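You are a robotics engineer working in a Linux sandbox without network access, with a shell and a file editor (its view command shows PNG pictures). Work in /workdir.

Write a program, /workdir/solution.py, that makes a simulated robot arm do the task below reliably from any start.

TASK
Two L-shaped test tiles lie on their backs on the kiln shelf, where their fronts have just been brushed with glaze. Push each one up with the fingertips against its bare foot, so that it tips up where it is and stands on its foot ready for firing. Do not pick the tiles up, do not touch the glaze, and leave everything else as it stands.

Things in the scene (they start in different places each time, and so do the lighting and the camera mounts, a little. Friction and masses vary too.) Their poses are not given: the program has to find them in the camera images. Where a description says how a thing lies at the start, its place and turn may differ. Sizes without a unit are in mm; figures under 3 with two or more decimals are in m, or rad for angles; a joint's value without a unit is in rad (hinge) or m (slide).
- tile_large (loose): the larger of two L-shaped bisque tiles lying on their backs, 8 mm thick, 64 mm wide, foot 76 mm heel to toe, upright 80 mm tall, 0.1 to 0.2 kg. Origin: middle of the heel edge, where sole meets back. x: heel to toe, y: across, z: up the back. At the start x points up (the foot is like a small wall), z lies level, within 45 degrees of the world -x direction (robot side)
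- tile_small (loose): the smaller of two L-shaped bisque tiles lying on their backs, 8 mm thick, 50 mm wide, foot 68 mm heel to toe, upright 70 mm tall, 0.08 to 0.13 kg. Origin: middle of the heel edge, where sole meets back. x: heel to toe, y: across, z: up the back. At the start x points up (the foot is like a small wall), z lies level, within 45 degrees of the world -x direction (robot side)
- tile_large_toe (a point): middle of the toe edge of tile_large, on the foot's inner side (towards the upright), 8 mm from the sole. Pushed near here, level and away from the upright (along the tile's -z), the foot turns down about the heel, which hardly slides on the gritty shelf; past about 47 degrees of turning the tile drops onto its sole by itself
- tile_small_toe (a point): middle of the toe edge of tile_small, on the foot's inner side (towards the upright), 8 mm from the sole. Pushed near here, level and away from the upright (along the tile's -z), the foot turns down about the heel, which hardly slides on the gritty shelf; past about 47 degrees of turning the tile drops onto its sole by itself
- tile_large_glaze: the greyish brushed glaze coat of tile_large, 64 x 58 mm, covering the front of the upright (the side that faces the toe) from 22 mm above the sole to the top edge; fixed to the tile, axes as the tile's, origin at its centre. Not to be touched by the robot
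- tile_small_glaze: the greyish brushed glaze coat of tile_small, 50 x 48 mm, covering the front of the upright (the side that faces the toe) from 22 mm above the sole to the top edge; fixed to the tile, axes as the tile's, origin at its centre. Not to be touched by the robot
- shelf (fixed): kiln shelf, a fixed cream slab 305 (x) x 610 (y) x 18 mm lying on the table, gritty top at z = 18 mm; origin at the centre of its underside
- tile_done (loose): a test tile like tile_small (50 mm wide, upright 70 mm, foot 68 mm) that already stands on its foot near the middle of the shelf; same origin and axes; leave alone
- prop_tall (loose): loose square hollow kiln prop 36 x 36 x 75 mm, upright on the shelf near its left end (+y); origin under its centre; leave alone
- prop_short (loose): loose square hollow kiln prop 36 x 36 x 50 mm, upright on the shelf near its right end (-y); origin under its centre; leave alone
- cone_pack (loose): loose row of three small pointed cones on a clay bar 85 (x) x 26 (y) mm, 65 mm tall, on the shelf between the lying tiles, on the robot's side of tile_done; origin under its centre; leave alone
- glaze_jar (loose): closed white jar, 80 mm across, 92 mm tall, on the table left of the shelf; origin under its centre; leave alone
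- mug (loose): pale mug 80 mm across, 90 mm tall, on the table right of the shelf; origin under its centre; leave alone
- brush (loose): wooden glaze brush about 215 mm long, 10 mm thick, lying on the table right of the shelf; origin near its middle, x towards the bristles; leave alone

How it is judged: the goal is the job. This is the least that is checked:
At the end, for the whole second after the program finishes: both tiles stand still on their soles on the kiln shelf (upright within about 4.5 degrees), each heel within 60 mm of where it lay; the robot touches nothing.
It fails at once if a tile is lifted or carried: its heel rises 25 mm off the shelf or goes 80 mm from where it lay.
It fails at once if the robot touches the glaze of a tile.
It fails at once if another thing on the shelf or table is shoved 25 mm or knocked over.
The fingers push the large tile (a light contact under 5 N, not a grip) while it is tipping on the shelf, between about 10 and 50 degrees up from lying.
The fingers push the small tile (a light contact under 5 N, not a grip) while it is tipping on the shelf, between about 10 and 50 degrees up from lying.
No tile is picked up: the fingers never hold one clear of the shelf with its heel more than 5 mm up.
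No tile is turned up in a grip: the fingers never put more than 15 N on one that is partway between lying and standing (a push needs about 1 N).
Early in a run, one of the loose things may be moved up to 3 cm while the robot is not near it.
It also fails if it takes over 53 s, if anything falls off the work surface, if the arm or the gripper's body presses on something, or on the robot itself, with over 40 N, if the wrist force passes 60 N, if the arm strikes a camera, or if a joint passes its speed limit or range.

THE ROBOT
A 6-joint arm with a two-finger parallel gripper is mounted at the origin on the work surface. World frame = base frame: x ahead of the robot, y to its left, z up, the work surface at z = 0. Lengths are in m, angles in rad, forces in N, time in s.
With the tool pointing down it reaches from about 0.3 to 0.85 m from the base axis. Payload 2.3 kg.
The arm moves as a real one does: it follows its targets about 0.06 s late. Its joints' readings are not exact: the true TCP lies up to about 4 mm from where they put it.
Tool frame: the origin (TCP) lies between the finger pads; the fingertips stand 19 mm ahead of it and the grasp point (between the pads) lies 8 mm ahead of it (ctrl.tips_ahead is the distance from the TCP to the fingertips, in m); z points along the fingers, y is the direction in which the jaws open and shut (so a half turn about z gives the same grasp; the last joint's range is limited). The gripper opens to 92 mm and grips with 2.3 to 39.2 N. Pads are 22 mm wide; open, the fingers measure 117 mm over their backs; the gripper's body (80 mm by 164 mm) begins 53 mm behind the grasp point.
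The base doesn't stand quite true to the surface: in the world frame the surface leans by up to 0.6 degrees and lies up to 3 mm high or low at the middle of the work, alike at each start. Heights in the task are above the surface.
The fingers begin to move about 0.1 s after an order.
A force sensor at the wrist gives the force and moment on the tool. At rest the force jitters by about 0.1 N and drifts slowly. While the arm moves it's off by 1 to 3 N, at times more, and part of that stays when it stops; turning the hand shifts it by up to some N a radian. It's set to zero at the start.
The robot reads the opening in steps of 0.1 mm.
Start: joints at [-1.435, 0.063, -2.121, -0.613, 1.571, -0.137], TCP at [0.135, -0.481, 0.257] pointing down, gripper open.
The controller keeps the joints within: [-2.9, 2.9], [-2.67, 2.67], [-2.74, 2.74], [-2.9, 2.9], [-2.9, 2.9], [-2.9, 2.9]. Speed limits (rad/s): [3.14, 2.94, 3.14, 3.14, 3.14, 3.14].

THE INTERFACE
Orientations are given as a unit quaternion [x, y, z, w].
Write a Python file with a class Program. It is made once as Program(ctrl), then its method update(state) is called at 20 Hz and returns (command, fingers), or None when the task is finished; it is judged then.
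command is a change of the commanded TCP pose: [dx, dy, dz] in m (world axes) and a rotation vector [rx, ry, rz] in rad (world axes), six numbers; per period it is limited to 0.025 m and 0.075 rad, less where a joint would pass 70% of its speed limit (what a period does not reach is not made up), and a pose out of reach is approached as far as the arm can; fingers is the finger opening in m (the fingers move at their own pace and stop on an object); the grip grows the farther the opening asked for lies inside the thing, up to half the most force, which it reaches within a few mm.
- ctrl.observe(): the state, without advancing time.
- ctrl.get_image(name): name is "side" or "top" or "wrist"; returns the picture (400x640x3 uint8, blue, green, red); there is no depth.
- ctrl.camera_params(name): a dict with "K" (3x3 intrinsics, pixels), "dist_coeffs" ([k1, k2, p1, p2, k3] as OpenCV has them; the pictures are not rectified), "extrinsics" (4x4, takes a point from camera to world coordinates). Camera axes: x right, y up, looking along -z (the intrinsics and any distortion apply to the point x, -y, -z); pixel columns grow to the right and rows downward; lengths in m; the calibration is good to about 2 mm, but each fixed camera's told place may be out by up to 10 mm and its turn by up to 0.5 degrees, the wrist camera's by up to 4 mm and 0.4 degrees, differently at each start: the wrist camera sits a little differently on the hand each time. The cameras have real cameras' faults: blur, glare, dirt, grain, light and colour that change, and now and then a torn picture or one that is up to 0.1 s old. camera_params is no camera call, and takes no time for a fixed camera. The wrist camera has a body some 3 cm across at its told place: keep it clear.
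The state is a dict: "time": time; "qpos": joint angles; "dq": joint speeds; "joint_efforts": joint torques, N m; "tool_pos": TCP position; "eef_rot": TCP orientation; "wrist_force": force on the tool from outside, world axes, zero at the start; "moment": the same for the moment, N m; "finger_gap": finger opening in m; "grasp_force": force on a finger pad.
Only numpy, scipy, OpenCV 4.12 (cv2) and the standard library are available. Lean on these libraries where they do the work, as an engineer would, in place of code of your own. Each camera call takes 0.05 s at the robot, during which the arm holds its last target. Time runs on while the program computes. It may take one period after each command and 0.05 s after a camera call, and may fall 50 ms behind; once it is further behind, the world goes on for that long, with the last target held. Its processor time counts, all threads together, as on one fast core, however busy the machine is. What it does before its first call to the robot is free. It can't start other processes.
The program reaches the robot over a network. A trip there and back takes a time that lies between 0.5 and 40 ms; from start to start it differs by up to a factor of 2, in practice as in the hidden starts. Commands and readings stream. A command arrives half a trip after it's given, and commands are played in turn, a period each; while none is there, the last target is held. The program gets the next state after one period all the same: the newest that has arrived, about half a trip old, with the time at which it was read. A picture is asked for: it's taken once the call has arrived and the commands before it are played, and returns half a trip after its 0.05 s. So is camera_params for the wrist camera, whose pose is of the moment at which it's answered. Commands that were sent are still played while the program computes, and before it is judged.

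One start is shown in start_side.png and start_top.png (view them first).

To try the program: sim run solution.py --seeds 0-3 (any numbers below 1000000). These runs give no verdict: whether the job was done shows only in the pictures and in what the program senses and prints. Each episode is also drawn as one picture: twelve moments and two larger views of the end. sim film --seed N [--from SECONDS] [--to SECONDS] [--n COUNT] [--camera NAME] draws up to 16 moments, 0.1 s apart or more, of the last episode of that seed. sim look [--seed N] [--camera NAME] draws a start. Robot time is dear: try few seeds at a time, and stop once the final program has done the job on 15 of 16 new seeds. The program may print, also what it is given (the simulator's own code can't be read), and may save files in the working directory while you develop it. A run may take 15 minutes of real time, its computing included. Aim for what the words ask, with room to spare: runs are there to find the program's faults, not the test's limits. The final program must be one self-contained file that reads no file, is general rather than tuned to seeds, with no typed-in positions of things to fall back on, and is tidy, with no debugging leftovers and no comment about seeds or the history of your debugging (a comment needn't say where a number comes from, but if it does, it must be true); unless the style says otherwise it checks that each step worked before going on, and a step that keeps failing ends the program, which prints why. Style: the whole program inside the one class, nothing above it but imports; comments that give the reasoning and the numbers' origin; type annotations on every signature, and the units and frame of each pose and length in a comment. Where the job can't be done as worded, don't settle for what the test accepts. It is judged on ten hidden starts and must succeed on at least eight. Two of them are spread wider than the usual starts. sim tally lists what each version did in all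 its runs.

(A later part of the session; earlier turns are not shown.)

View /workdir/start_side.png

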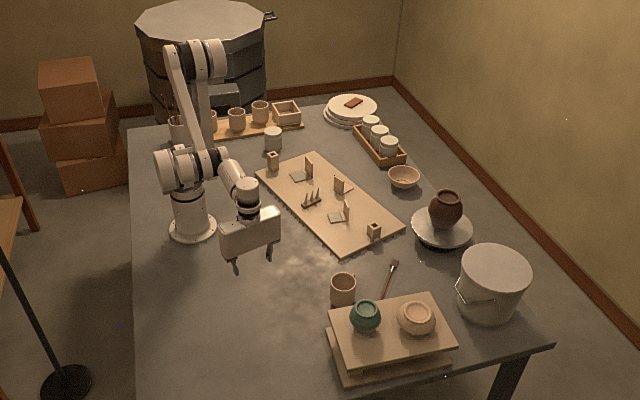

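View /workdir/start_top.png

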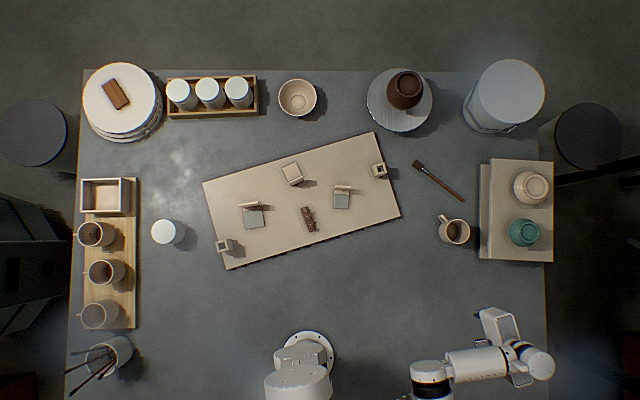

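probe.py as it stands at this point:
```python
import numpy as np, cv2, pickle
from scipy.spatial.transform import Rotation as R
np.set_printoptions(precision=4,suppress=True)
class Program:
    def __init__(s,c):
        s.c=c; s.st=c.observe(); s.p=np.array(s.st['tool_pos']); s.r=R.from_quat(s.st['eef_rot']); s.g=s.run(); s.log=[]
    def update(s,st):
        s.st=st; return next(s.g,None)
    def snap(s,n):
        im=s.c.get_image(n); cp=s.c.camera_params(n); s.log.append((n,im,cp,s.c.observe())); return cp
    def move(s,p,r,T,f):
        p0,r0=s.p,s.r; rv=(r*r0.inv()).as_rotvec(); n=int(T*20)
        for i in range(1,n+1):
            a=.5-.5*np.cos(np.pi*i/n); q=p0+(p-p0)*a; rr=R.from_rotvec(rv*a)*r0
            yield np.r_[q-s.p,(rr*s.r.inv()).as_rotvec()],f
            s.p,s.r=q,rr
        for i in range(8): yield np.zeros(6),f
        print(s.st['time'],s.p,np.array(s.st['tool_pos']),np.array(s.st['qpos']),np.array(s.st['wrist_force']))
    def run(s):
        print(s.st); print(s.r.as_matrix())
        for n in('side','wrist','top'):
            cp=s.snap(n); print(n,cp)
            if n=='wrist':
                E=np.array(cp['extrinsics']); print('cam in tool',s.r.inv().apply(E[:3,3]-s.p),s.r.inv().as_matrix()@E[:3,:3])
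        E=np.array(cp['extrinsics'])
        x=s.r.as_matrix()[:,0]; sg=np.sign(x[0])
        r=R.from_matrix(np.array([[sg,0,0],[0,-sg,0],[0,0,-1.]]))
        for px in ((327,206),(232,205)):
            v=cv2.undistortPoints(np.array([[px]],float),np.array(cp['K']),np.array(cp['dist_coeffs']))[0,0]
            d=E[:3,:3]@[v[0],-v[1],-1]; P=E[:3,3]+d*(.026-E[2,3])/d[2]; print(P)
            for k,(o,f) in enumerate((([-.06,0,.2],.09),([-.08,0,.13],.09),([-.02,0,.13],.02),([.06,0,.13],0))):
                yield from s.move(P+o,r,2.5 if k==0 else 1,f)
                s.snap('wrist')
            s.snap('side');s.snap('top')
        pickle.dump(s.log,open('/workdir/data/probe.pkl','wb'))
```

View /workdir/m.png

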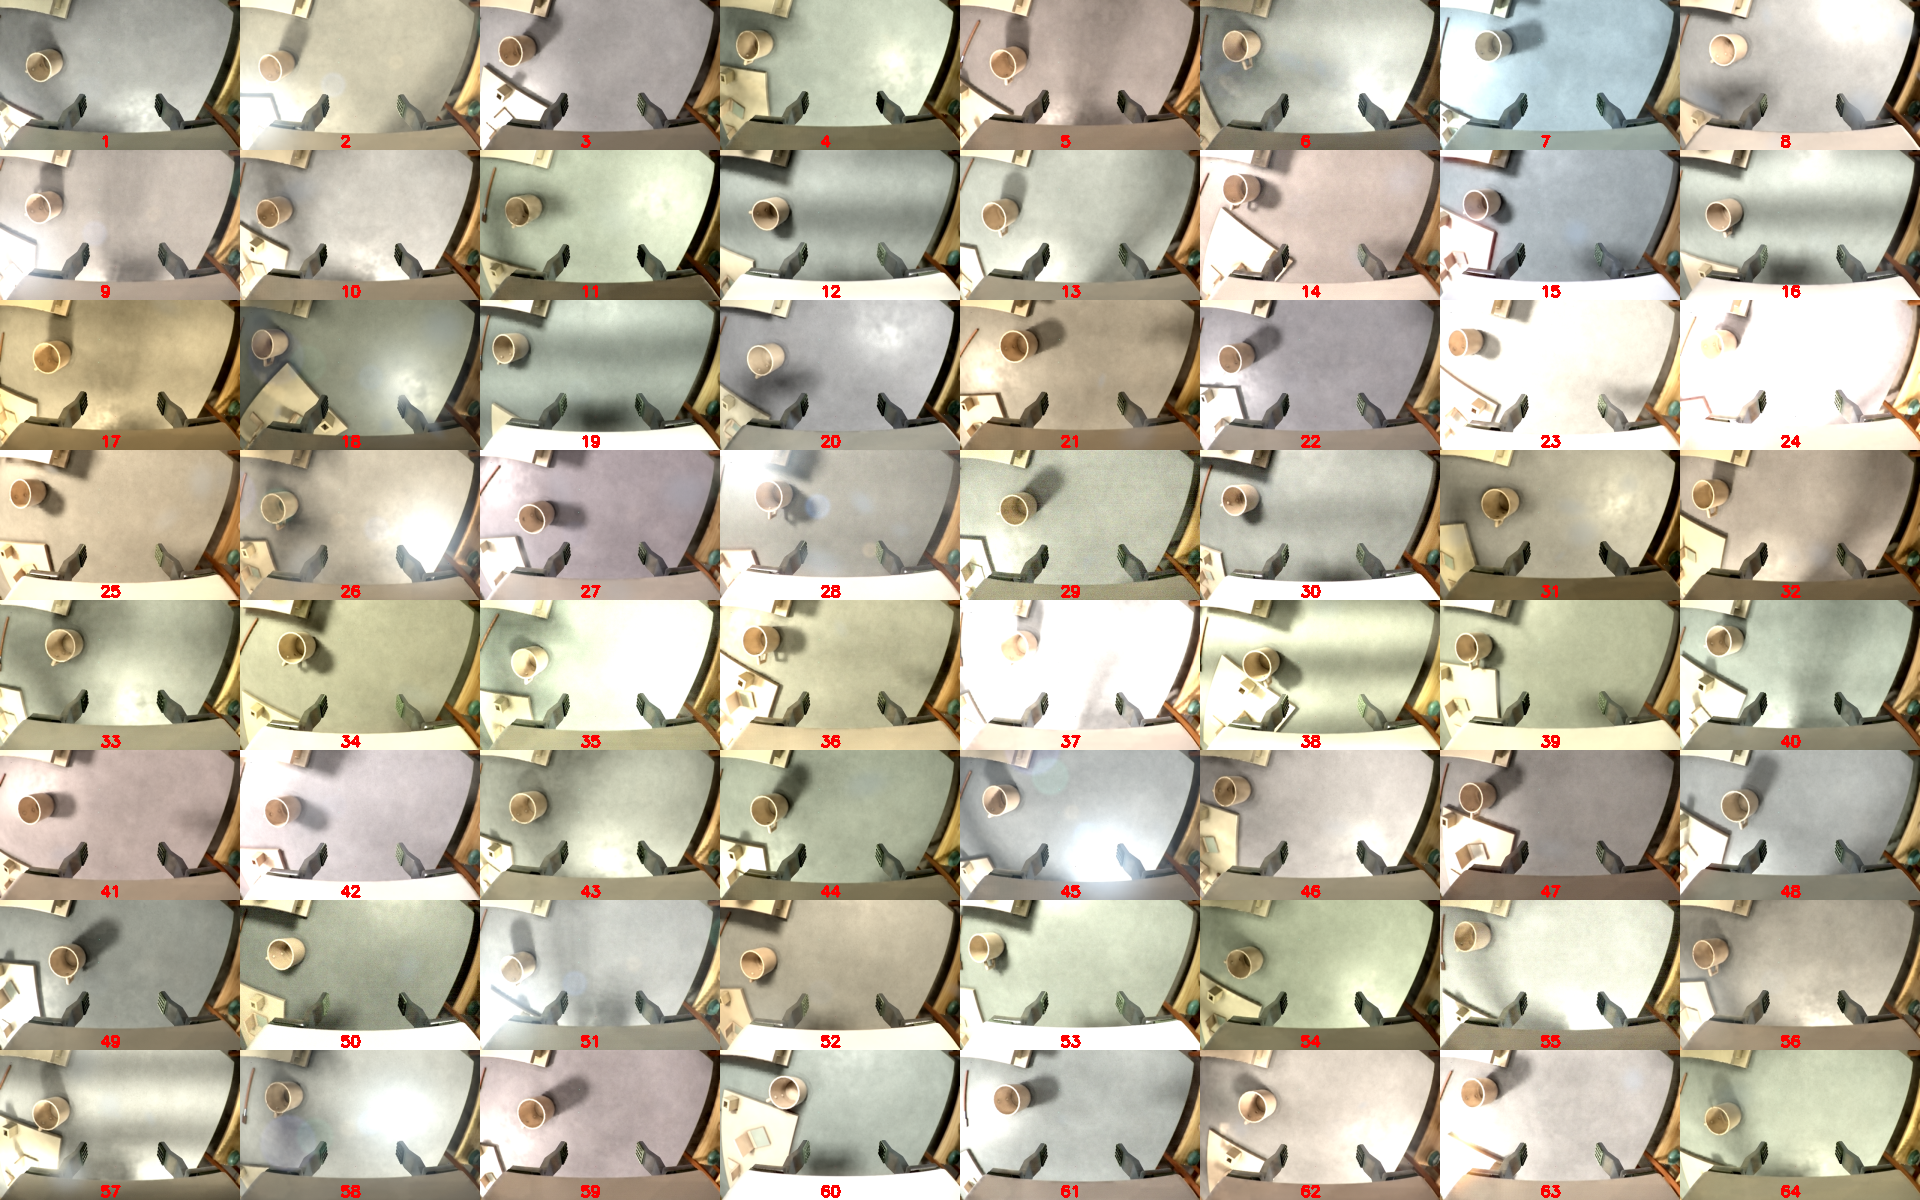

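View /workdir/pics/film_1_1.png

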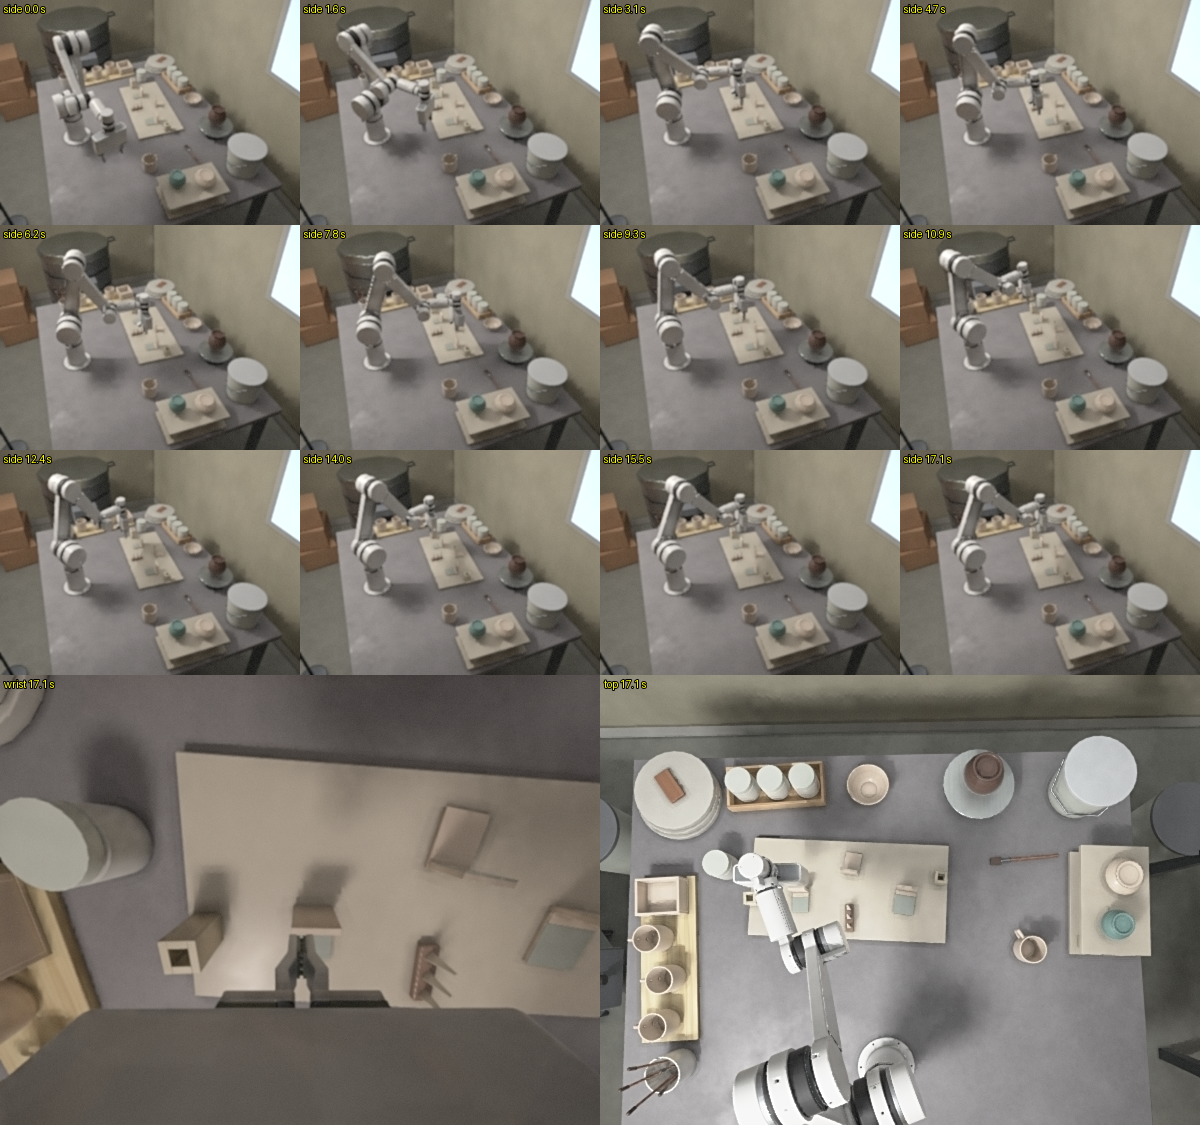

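```bash
cd /workdir; cat > det.py <<'E'
import cv2,numpy as np,pickle,time
def project(cp,P):
    E=cp['extrinsics'];K=cp['K'];d=cp['dist_coeffs']
    q=(P-E[:3,3])@E[:3,:3]; x=q[...,0]/-q[...,2]; y=q[...,1]/q[...,2]; r=np.minimum(x*x+y*y,2.5)
    g=1+r*(d[0]+r*(d[1]+r*d[4]))
    return np.stack([K[0,0]*x*g+K[0,2],K[1,1]*y*g+K[1,2]],-1).astype(np.float32)
def feat(im):
    im=cv2.GaussianBlur(im.astype(np.float32),(0,0),.7)
    l=np.log(im+20)
    return .75*l[...,1]+.25*l[...,0]-l[...,2]-.1*np.clip((im[...,2]-240)/15,0,1)
def search(im,cp,c=(.52,0),half=.48,res=.004,n=4):
    f=feat(im); g=np.arange(-half,half,res); A,B=np.meshgrid(g,g,indexing='ij'); out=[]
    for yaw in np.radians(np.arange(-45,45,15)):
        co,si=np.cos(yaw),np.sin(yaw)
        P=np.dstack([c[0]+A*co-B*si,c[1]+A*si+B*co,A*0+.026]); uv=project(cp,P)
        m=cv2.remap(f,uv,None,cv2.INTER_LINEAR,borderMode=cv2.BORDER_REPLICATE)
        ok=(P[...,0]>.28)&(P[...,0]<.72)&(abs(P[...,1])<.4)&(uv[...,0]>0)&(uv[...,0]<640)&(uv[...,1]>0)&(uv[...,1]<400)
        for k,(w,l) in enumerate(((.064,.058),(.05,.048))):
            o=lambda v:int(v/res/2)*2+1
            ins=cv2.blur(m,(o(w-.006),o(l-.006)))
            a=cv2.blur(m,(o(w),o(.012)));b=cv2.blur(m,(o(.012),o(l)))
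            da=round((l/2+.008)/res);db=round((w/2+.008)/res)
            s=ins-np.max([np.roll(a,da,0),np.roll(a,-da,0),np.roll(b,db,1),np.roll(b,-db,1)],0)
            s[~ok]=-1
            for i,j in np.argwhere((s==cv2.dilate(s,np.ones((15,15))))&(s>0)): out.append((s[i,j],P[i,j],yaw,k))
    out.sort(key=lambda t:-t[0]); keep=[]
    for t in out:
        if all(np.linalg.norm(t[1]-q[1])>.07 for q in keep): keep.append(t)
        if len(keep)==n:break
    return keep
if __name__=='__main__':
    cp=pickle.load(open('data/probe.pkl','rb'))[2][2]; ims=[]
    for i in range(1,49):
        im=cv2.imread(f'tops/{i}.png');t=time.time();k=search(im,cp)
        print(i,round(time.time()-t,2),[(round(float(s),3),p[:2].round(2).tolist(),round(np.degrees(y)),z) for s,p,y,z in k[:3]])
        for s,p,y,z in k[:2]: cv2.circle(im,project(cp,p).astype(int).tolist(),16,(0,0,255),1)
        ims.append(im[90:310,160:480])
    cv2.imwrite('m.png',np.vstack([np.hstack(ims[i:i+6]) for i in range(0,48,6)]))
E
python3 det.py
```

View /workdir/m.png

```text
1 0.02 [(0.081, [0.48, -0.05], -15, 0), (0.079, [0.48, 0.27], -15, 1), (0.016, [0.66, 0.12], -15, 1)]
2 0.02 [(0.107, [0.38, 0.25], 0, 1), (0.103, [0.45, -0.04], -15, 0), (0.032, [0.59, -0.23], 15, 0)]
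3 0.02 [(0.082, [0.44, -0.18], -45, 0), (0.068, [0.49, 0.12], -15, 1), (0.038, [0.59, -0.35], 30, 1)]
4 0.02 [(0.1, [0.42, 0.08], 0, 1), (0.09, [0.46, -0.2], -15, 0), (0.049, [0.62, -0.38], -30, 1)]
5 0.03 [(0.087, [0.46, -0.04], -30, 1), (0.075, [0.54, 0.24], -45, 0), (0.038, [0.57, -0.3], -15, 1)]
6 0.02 [(0.112, [0.64, -0.11], -45, 1), (0.088, [0.49, 0.23], 30, 0), (0.029, [0.53, -0.32], -30, 1)]
7 0.02 [(0.086, [0.51, 0.32], -15, 1), (0.076, [0.52, -0.05], 15, 0), (0.016, [0.7, -0.22], 0, 0)]
8 0.02 [(0.105, [0.46, -0.01], -15, 1), (0.085, [0.52, 0.29], -30, 0), (0.019, [0.65, 0.13], -45, 1)]
9 0.02 [(0.088, [0.56, 0.17], 30, 0), (0.086, [0.49, -0.11], -45, 1), (0.027, [0.68, -0.33], -45, 1)]
10 0.02 [(0.093, [0.49, -0.13], 15, 0), (0.088, [0.56, 0.15], -30, 1), (0.025, [0.62, 0.34], 30, 1)]
11 0.02 [(0.071, [0.34, 0.3], -15, 0), (0.071, [0.44, -0.03], 0, 1), (0.048, [0.3, -0.16], -45, 1)]
12 0.02 [(0.098, [0.54, 0.0], -30, 0), (0.079, [0.5, 0.25], -15, 1), (0.013, [0.54, 0.11], -45, 1)]
13 0.02 [(0.081, [0.6, 0.01], -30, 0), (0.062, [0.48, 0.24], 15, 1), (0.033, [0.58, 0.37], -45, 1)]
14 0.02 [(0.089, [0.49, 0.09], -15, 0), (0.079, [0.37, -0.15], -30, 1), (0.025, [0.4, -0.4], 0, 1)]
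15 0.02 [(0.09, [0.49, 0.06], -15, 0), (0.081, [0.46, -0.22], 15, 1), (0.021, [0.38, -0.4], 30, 1)]
16 0.02 [(0.092, [0.36, 0.21], 0, 1), (0.089, [0.35, -0.07], 30, 0), (0.025, [0.34, -0.38], 0, 1)]
17 0.02 [(0.094, [0.53, -0.14], 15, 1), (0.089, [0.5, 0.19], 0, 0), (0.024, [0.67, 0.39], 30, 0)]
18 0.02 [(0.108, [0.29, -0.21], -30, 1), (0.095, [0.53, 0.03], -30, 0), (0.018, [0.36, -0.36], -45, 0)]
19 0.02 [(0.09, [0.34, 0.04], -15, 1), (0.085, [0.4, 0.32], -15, 0), (0.013, [0.42, 0.14], 30, 0)]
20 0.02 [(0.102, [0.51, -0.06], -30, 1), (0.089, [0.55, 0.18], 30, 0), (0.021, [0.43, 0.4], -30, 1)]
21 0.02 [(0.085, [0.47, -0.07], 30, 1), (0.085, [0.32, 0.26], 0, 0), (0.015, [0.69, -0.19], 0, 0)]
22 0.02 [(0.094, [0.43, -0.13], -15, 1), (0.047, [0.37, 0.16], 30, 0), (0.043, [0.61, -0.3], -30, 1)]
23 0.02 [(0.04, [0.64, -0.33], 15, 1), (0.026, [0.48, -0.14], -45, 1), (0.026, [0.62, 0.2], 15, 1)]
24 0.02 [(0.103, [0.48, -0.02], 0, 0), (0.09, [0.36, 0.22], 15, 1), (0.025, [0.29, 0.31], 0, 1)]
25 0.02 [(0.087, [0.42, -0.16], 30, 0), (0.081, [0.34, 0.13], 15, 1), (0.031, [0.43, 0.37], 15, 1)]
26 0.02 [(0.107, [0.5, -0.12], 15, 1), (0.095, [0.42, 0.21], 0, 0), (0.035, [0.59, -0.27], -30, 1)]
27 0.03 [(0.071, [0.44, -0.11], 0, 0), (0.053, [0.4, 0.2], 0, 1), (0.022, [0.68, -0.36], 0, 1)]
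28 0.02 [(0.093, [0.33, 0.17], 30, 1), (0.091, [0.46, -0.09], 30, 0), (0.045, [0.72, -0.31], 30, 1)]
29 0.02 [(0.093, [0.48, -0.15], 0, 0), (0.062, [0.42, 0.13], 30, 1), (0.055, [0.63, -0.3], -45, 0)]
30 0.02 [(0.097, [0.55, -0.06], 30, 1), (0.082, [0.53, 0.3], -45, 0), (0.018, [0.57, 0.1], -30, 1)]
31 0.02 [(0.102, [0.44, 0.1], -30, 1), (0.098, [0.53, -0.13], -15, 0), (0.037, [0.63, 0.17], 0, 1)]
32 0.02 [(0.075, [0.53, -0.19], 0, 1), (0.07, [0.56, 0.14], 0, 0), (0.015, [0.63, -0.39], 15, 1)]
33 0.02 [(0.098, [0.54, -0.12], 15, 0), (0.092, [0.54, 0.21], -45, 1), (0.049, [0.6, -0.3], -45, 1)]
34 0.02 [(0.095, [0.42, -0.04], 0, 1), (0.088, [0.46, 0.23], 0, 0), (0.017, [0.45, 0.09], -45, 1)]
35 0.02 [(0.096, [0.44, -0.08], -15, 1), (0.087, [0.34, 0.13], 30, 0), (0.017, [0.34, -0.34], -45, 0)]
36 0.02 [(0.102, [0.43, -0.24], 15, 0), (0.098, [0.55, 0.11], -15, 1), (0.053, [0.64, -0.36], 30, 1)]
37 0.02 [(0.086, [0.52, -0.08], 0, 0), (0.026, [0.6, -0.18], 30, 1), (0.024, [0.55, 0.11], 30, 1)]
38 0.02 [(0.074, [0.49, 0.03], -30, 0), (0.054, [0.29, -0.37], 15, 1), (0.049, [0.36, -0.19], -30, 1)]
39 0.02 [(0.088, [0.38, 0.12], -15, 0), (0.025, [0.45, -0.21], 15, 1), (0.021, [0.31, 0.27], 30, 0)]
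40 0.02 [(0.092, [0.5, 0.11], -30, 0), (0.086, [0.43, -0.19], -15, 1), (0.068, [0.59, -0.35], 30, 1)]
41 0.02 [(0.075, [0.53, -0.03], 30, 1), (0.065, [0.58, 0.27], -15, 0), (0.011, [0.68, -0.36], -45, 1)]
42 0.02 [(0.083, [0.34, 0.23], 30, 1), (0.078, [0.43, -0.09], 30, 0), (0.022, [0.41, -0.2], -15, 1)]
43 0.02 [(0.101, [0.52, -0.09], -15, 0), (0.098, [0.53, 0.17], 30, 1), (0.039, [0.62, -0.29], -45, 0)]
44 0.02 [(0.099, [0.45, -0.1], 0, 0), (0.096, [0.36, 0.2], 0, 1), (0.044, [0.62, -0.27], -45, 0)]
45 0.02 [(0.103, [0.47, -0.05], -45, 1), (0.086, [0.31, 0.24], 15, 0), (0.028, [0.38, 0.05], 0, 1)]
46 0.02 [(0.098, [0.53, -0.25], 15, 0), (0.097, [0.57, 0.04], 0, 1), (0.012, [0.68, -0.09], -45, 0)]
47 0.02 [(0.059, [0.39, -0.27], 15, 0), (0.047, [0.61, -0.38], 15, 1), (0.034, [0.44, 0.06], 30, 1)]
48 0.02 [(0.102, [0.52, -0.21], -30, 1), (0.092, [0.57, 0.11], -15, 0), (0.023, [0.7, -0.34], 30, 0)]
```

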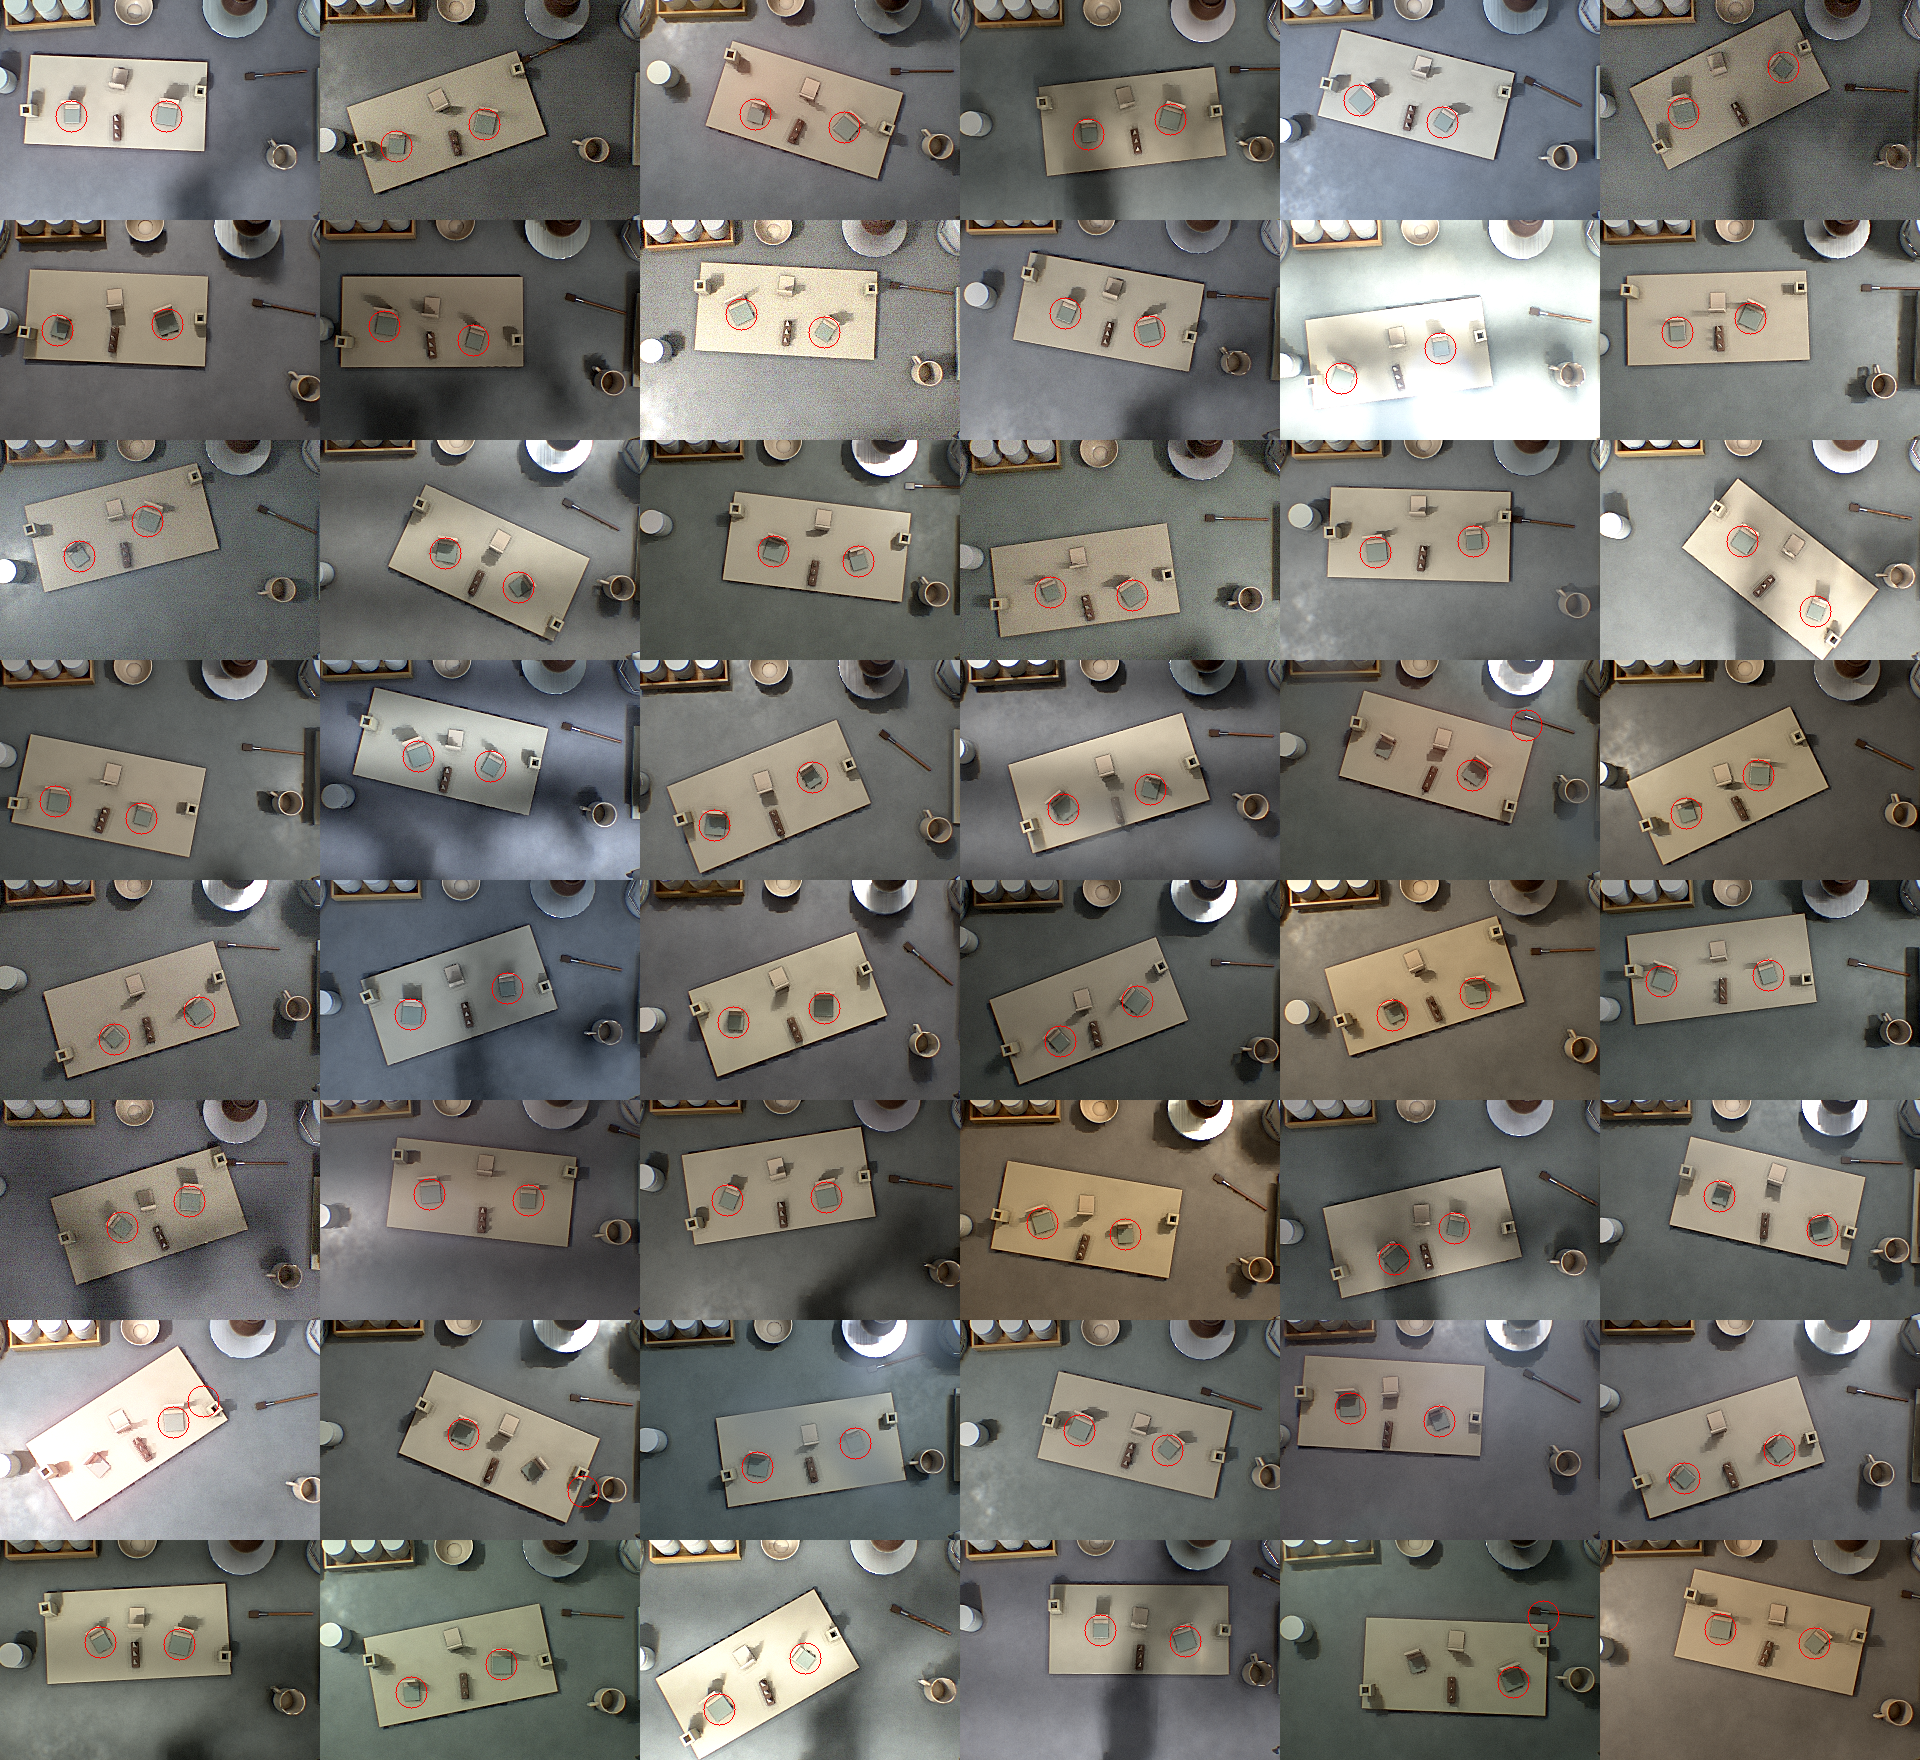

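```bash
cd /workdir; python3 - <<'E'
s=open('probe.py').read()
head=s[:s.index('    def run(s):')]
PX={23:((354,203,-35),(265,177,-15)),37:((334,191,0),(257,237,35)),24:((319,206,0),(248,245,15)),47:((392,229,20),(295,212,25)),18:((377,260,-25),(303,192,-35))}
for k,px in PX.items():
    open(f'probe{k}.py','w').write(head+f'''    def run(s):
        for n in('side','top'): cp=s.snap(n)
        E=np.array(cp['extrinsics'])
        r=R.from_matrix(np.diag([1,-1,-1.]))
        yield from s.move(np.array([.38,0.03,.36]),r,2,.02); s.snap('wrist')
        for px in {px}:
            v=cv2.undistortPoints(np.array([[px[:2]]],float),np.array(cp['K']),np.array(cp['dist_coeffs']))[0,0]
            d=E[:3,:3]@[v[0],-v[1],-1]; P=E[:3,3]+d*(.026-E[2,3])/d[2]; print(P)
            Z=R.from_euler('z',px[2],degrees=True)
            for k,(o,rr) in enumerate((([-.04,0,.19],r),(Z.apply([-.05,0,.125]),Z*r))):
                yield from s.move(P+o,rr,1.3 if k==0 else .9,.02)
                s.snap('wrist')
        pickle.dump(s.log,open('/workdir/data/p{k}.pkl','wb'))
''')
E
for k in 23 37 24 47 18; do sim run probe$k.py --seeds $k; rm probe$k.py; done;  python3 -c "
import pickle,cv2,numpy as np
rows=[]
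for k in (23,37,24,47,18):
    L=pickle.load(open(f'data/p{k}.pkl','rb'))
    rows.append(np.hstack([L[i][1] for i in (2,4,6)]))
cv2.imwrite('m.png',np.vstack(rows))"
```

View /workdir/m.png

```text
seed 23: ran (10.4 s)
  peaks (forces smoothed over 0.04 s; joint_speed as a share of its limit): {'wrist_N': 0.72, 'joint_speed': 0.41}
  printed:
    2.55 [0.38 0.03 0.36] [0.3796 0.0298 0.3605] [-0.1021 -0.428  -2.1519 -0.1548  1.5708 -0.1019] [-3.5089  2.7024 -0.0825]
    [ 0.4774 -0.1613  0.026 ]
    4.3583 [ 0.4374 -0.1613  0.216 ] [ 0.4374 -0.1617  0.2179] [-0.5012  0.0608 -2.2892 -0.7835  1.5711 -0.5007] [-3.8485  2.881   0.0751]
    5.7667 [ 0.4365 -0.1326  0.151 ] [ 0.4372 -0.1328  0.1525] [-0.4449  0.238  -2.4019 -1.0729  1.5706  0.1654] [-1.6193  2.5274 -0.0104]
    [0.5619 0.1431 0.026 ]
    7.575 [0.5219 0.1431 0.216 ] [0.5217 0.1429 0.2162] [ 0.1409  0.246  -2.0633 -0.7392  1.5704  0.1411] [-3.5034  2.5949 -0.0399]
    8.9833 [0.5136 0.1561 0.151 ] [0.5133 0.1558 0.1516] [ 0.1672  0.391  -2.1475 -0.9687  1.5702  0.4292] [-2.7726  2.6506  0.2195]
seed 23 drawn, picture: /workdir/pics/film_2_23.png
1 run
seed 37: ran (10.56 s)
  peaks (forces smoothed over 0.04 s; joint_speed as a share of its limit): {'wrist_N': 0.79, 'joint_speed': 0.41}
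  printed:
    2.5667 [0.38 0.03 0.36] [0.3796 0.0298 0.3605] [-0.1021 -0.428  -2.1519 -0.1548  1.5708 -0.1019] [ 1.089  -3.0423  0.0431]
    [ 0.5479 -0.0688  0.026 ]
    4.4 [ 0.5079 -0.0688  0.216 ] [ 0.5079 -0.0694  0.218 ] [-0.2695  0.1757 -2.1522 -0.7613  1.5708 -0.2685] [ 1.1427 -2.9381 -0.118 ]
    5.8333 [ 0.4979 -0.0688  0.151 ] [ 0.4978 -0.0688  0.1517] [-0.2738  0.3273 -2.2581 -1.0164  1.5709 -0.2739] [ 1.2135 -2.8236 -0.0042]
    [0.3982 0.1885 0.026 ]
    7.6667 [0.3582 0.1885 0.216 ] [0.358  0.1882 0.2161] [ 0.3144 -0.1097 -2.4572 -0.7772  1.5704  0.3148] [ 1.1969 -3.1044  0.1258]
    9.1 [0.3572 0.1598 0.151 ] [0.3579 0.1594 0.1523] [ 0.2438  0.102  -2.5969 -1.1314  1.5709 -0.3661] [ 2.7743 -3.3218 -0.0198]
seed 37 drawn, picture: /workdir/pics/film_3_37.png
1 run
seed 24: ran (10.45 s)
  peaks (forces smoothed over 0.04 s; joint_speed as a share of its limit): {'wrist_N': 0.73, 'joint_speed': 0.41}
  printed:
    2.55 [0.38 0.03 0.36] [0.3796 0.0298 0.3605] [-0.1021 -0.428  -2.1519 -0.1548  1.5708 -0.1019] [ 0.6234 -1.372   0.0252]
    [ 0.4777 -0.0061  0.026 ]
    4.3667 [ 0.4377 -0.0061  0.216 ] [ 0.4378 -0.0064  0.2174] [-0.1714 -0.0149 -2.369  -0.7867  1.5708 -0.1708] [ 0.6403 -1.6726  0.1575]
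    5.7833 [ 0.4277 -0.0061  0.151 ] [ 0.4275 -0.0061  0.1518] [-0.1748  0.1809 -2.4905 -1.1026  1.5708 -0.1749] [ 0.6251 -1.5864 -0.102 ]
    [0.3416 0.2259 0.026 ]
    7.6 [0.3016 0.2259 0.216 ] [0.3014 0.2255 0.2161] [ 0.4603 -0.2023 -2.5268 -0.7541  1.5701  0.4606] [ 0.8146 -1.7068 -0.1208]
    9.0167 [0.2933 0.213  0.151 ] [0.2934 0.2126 0.152 ] [ 0.4378  0.0315 -2.6812 -1.1446  1.5701  0.1765] [ 1.1911 -1.7772 -0.0371]
seed 24 drawn, picture: /workdir/pics/film_4_24.png
1 run
seed 47: ran (10.4 s)
  peaks (forces smoothed over 0.04 s; joint_speed as a share of its limit): {'wrist_N': 0.83, 'joint_speed': 0.46}
  printed:
    2.55 [0.38 0.03 0.36] [0.3796 0.0298 0.3605] [-0.102  -0.428  -2.1519 -0.1548  1.5708 -0.1019] [ 1.4512  1.0073 -0.1153]
    [ 0.3928 -0.2606  0.026 ]
    4.3583 [ 0.3528 -0.2606  0.216 ] [ 0.3528 -0.2607  0.2181] [-0.7932 -0.0144 -2.3668 -0.7864  1.5715 -0.7931] [ 1.573   0.9443 -0.1485]
    5.7667 [ 0.3458 -0.2777  0.151 ] [ 0.3463 -0.2782  0.1526] [-0.8315  0.2123 -2.4406 -1.0856  1.5719 -1.181 ] [ 1.7597  1.4212 -0.1595]
    [0.4582 0.0605 0.026 ]
    7.575 [0.4182 0.0605 0.216 ] [0.418  0.0601 0.2165] [-0.0196 -0.0569 -2.4108 -0.7847  1.5708 -0.019 ] [ 1.4709  1.0001 -0.0523]
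    8.9833 [0.4129 0.0394 0.151 ] [0.4131 0.0388 0.1521] [-0.0717  0.1535 -2.5286 -1.1138  1.571  -0.5072] [ 1.6565  1.4949 -0.083 ]
seed 47 drawn, picture: /workdir/pics/film_5_47.png
1 run
seed 18: ran (10.38 s)
  peaks (forces smoothed over 0.04 s; joint_speed as a share of its limit): {'wrist_N': 0.82, 'joint_speed': 0.41}
  printed:
    2.5417 [0.38 0.03 0.36] [0.3796 0.0298 0.3605] [-0.1021 -0.428  -2.1519 -0.1548  1.5708 -0.1019] [ 0.4482 -2.307  -0.0542]
    [ 0.2874 -0.2166  0.026 ]
    4.35 [ 0.2474 -0.2166  0.216 ] [ 0.2474 -0.2167  0.2174] [-0.9289 -0.3953 -2.6317 -0.6696  1.5716 -0.9292] [ 0.4692 -2.5266 -0.0643]
    5.7583 [ 0.242  -0.1955  0.151 ] [ 0.2535 -0.2048  0.1651] [-0.891  -0.169  -2.7419 -0.9894  1.571  -0.455 ] [-0.0378 -1.6221 -0.1333]
    [0.5089 0.0363 0.026 ]
    7.5667 [0.4689 0.0363 0.216 ] [0.4799 0.0269 0.23  ] [-0.0888  0.0691 -2.2133 -0.6991  1.576  -0.0888] [ 0.3934 -2.2353  0.0574]
    8.975 [0.468 0.065 0.151] [0.4788 0.0553 0.1647] [-0.0325  0.2448 -2.3041 -0.9706  1.5835  0.5789] [ 0.0114 -1.2106  0.051 ]
seed 18 drawn, picture: /workdir/pics/film_6_18.png
1 run
```

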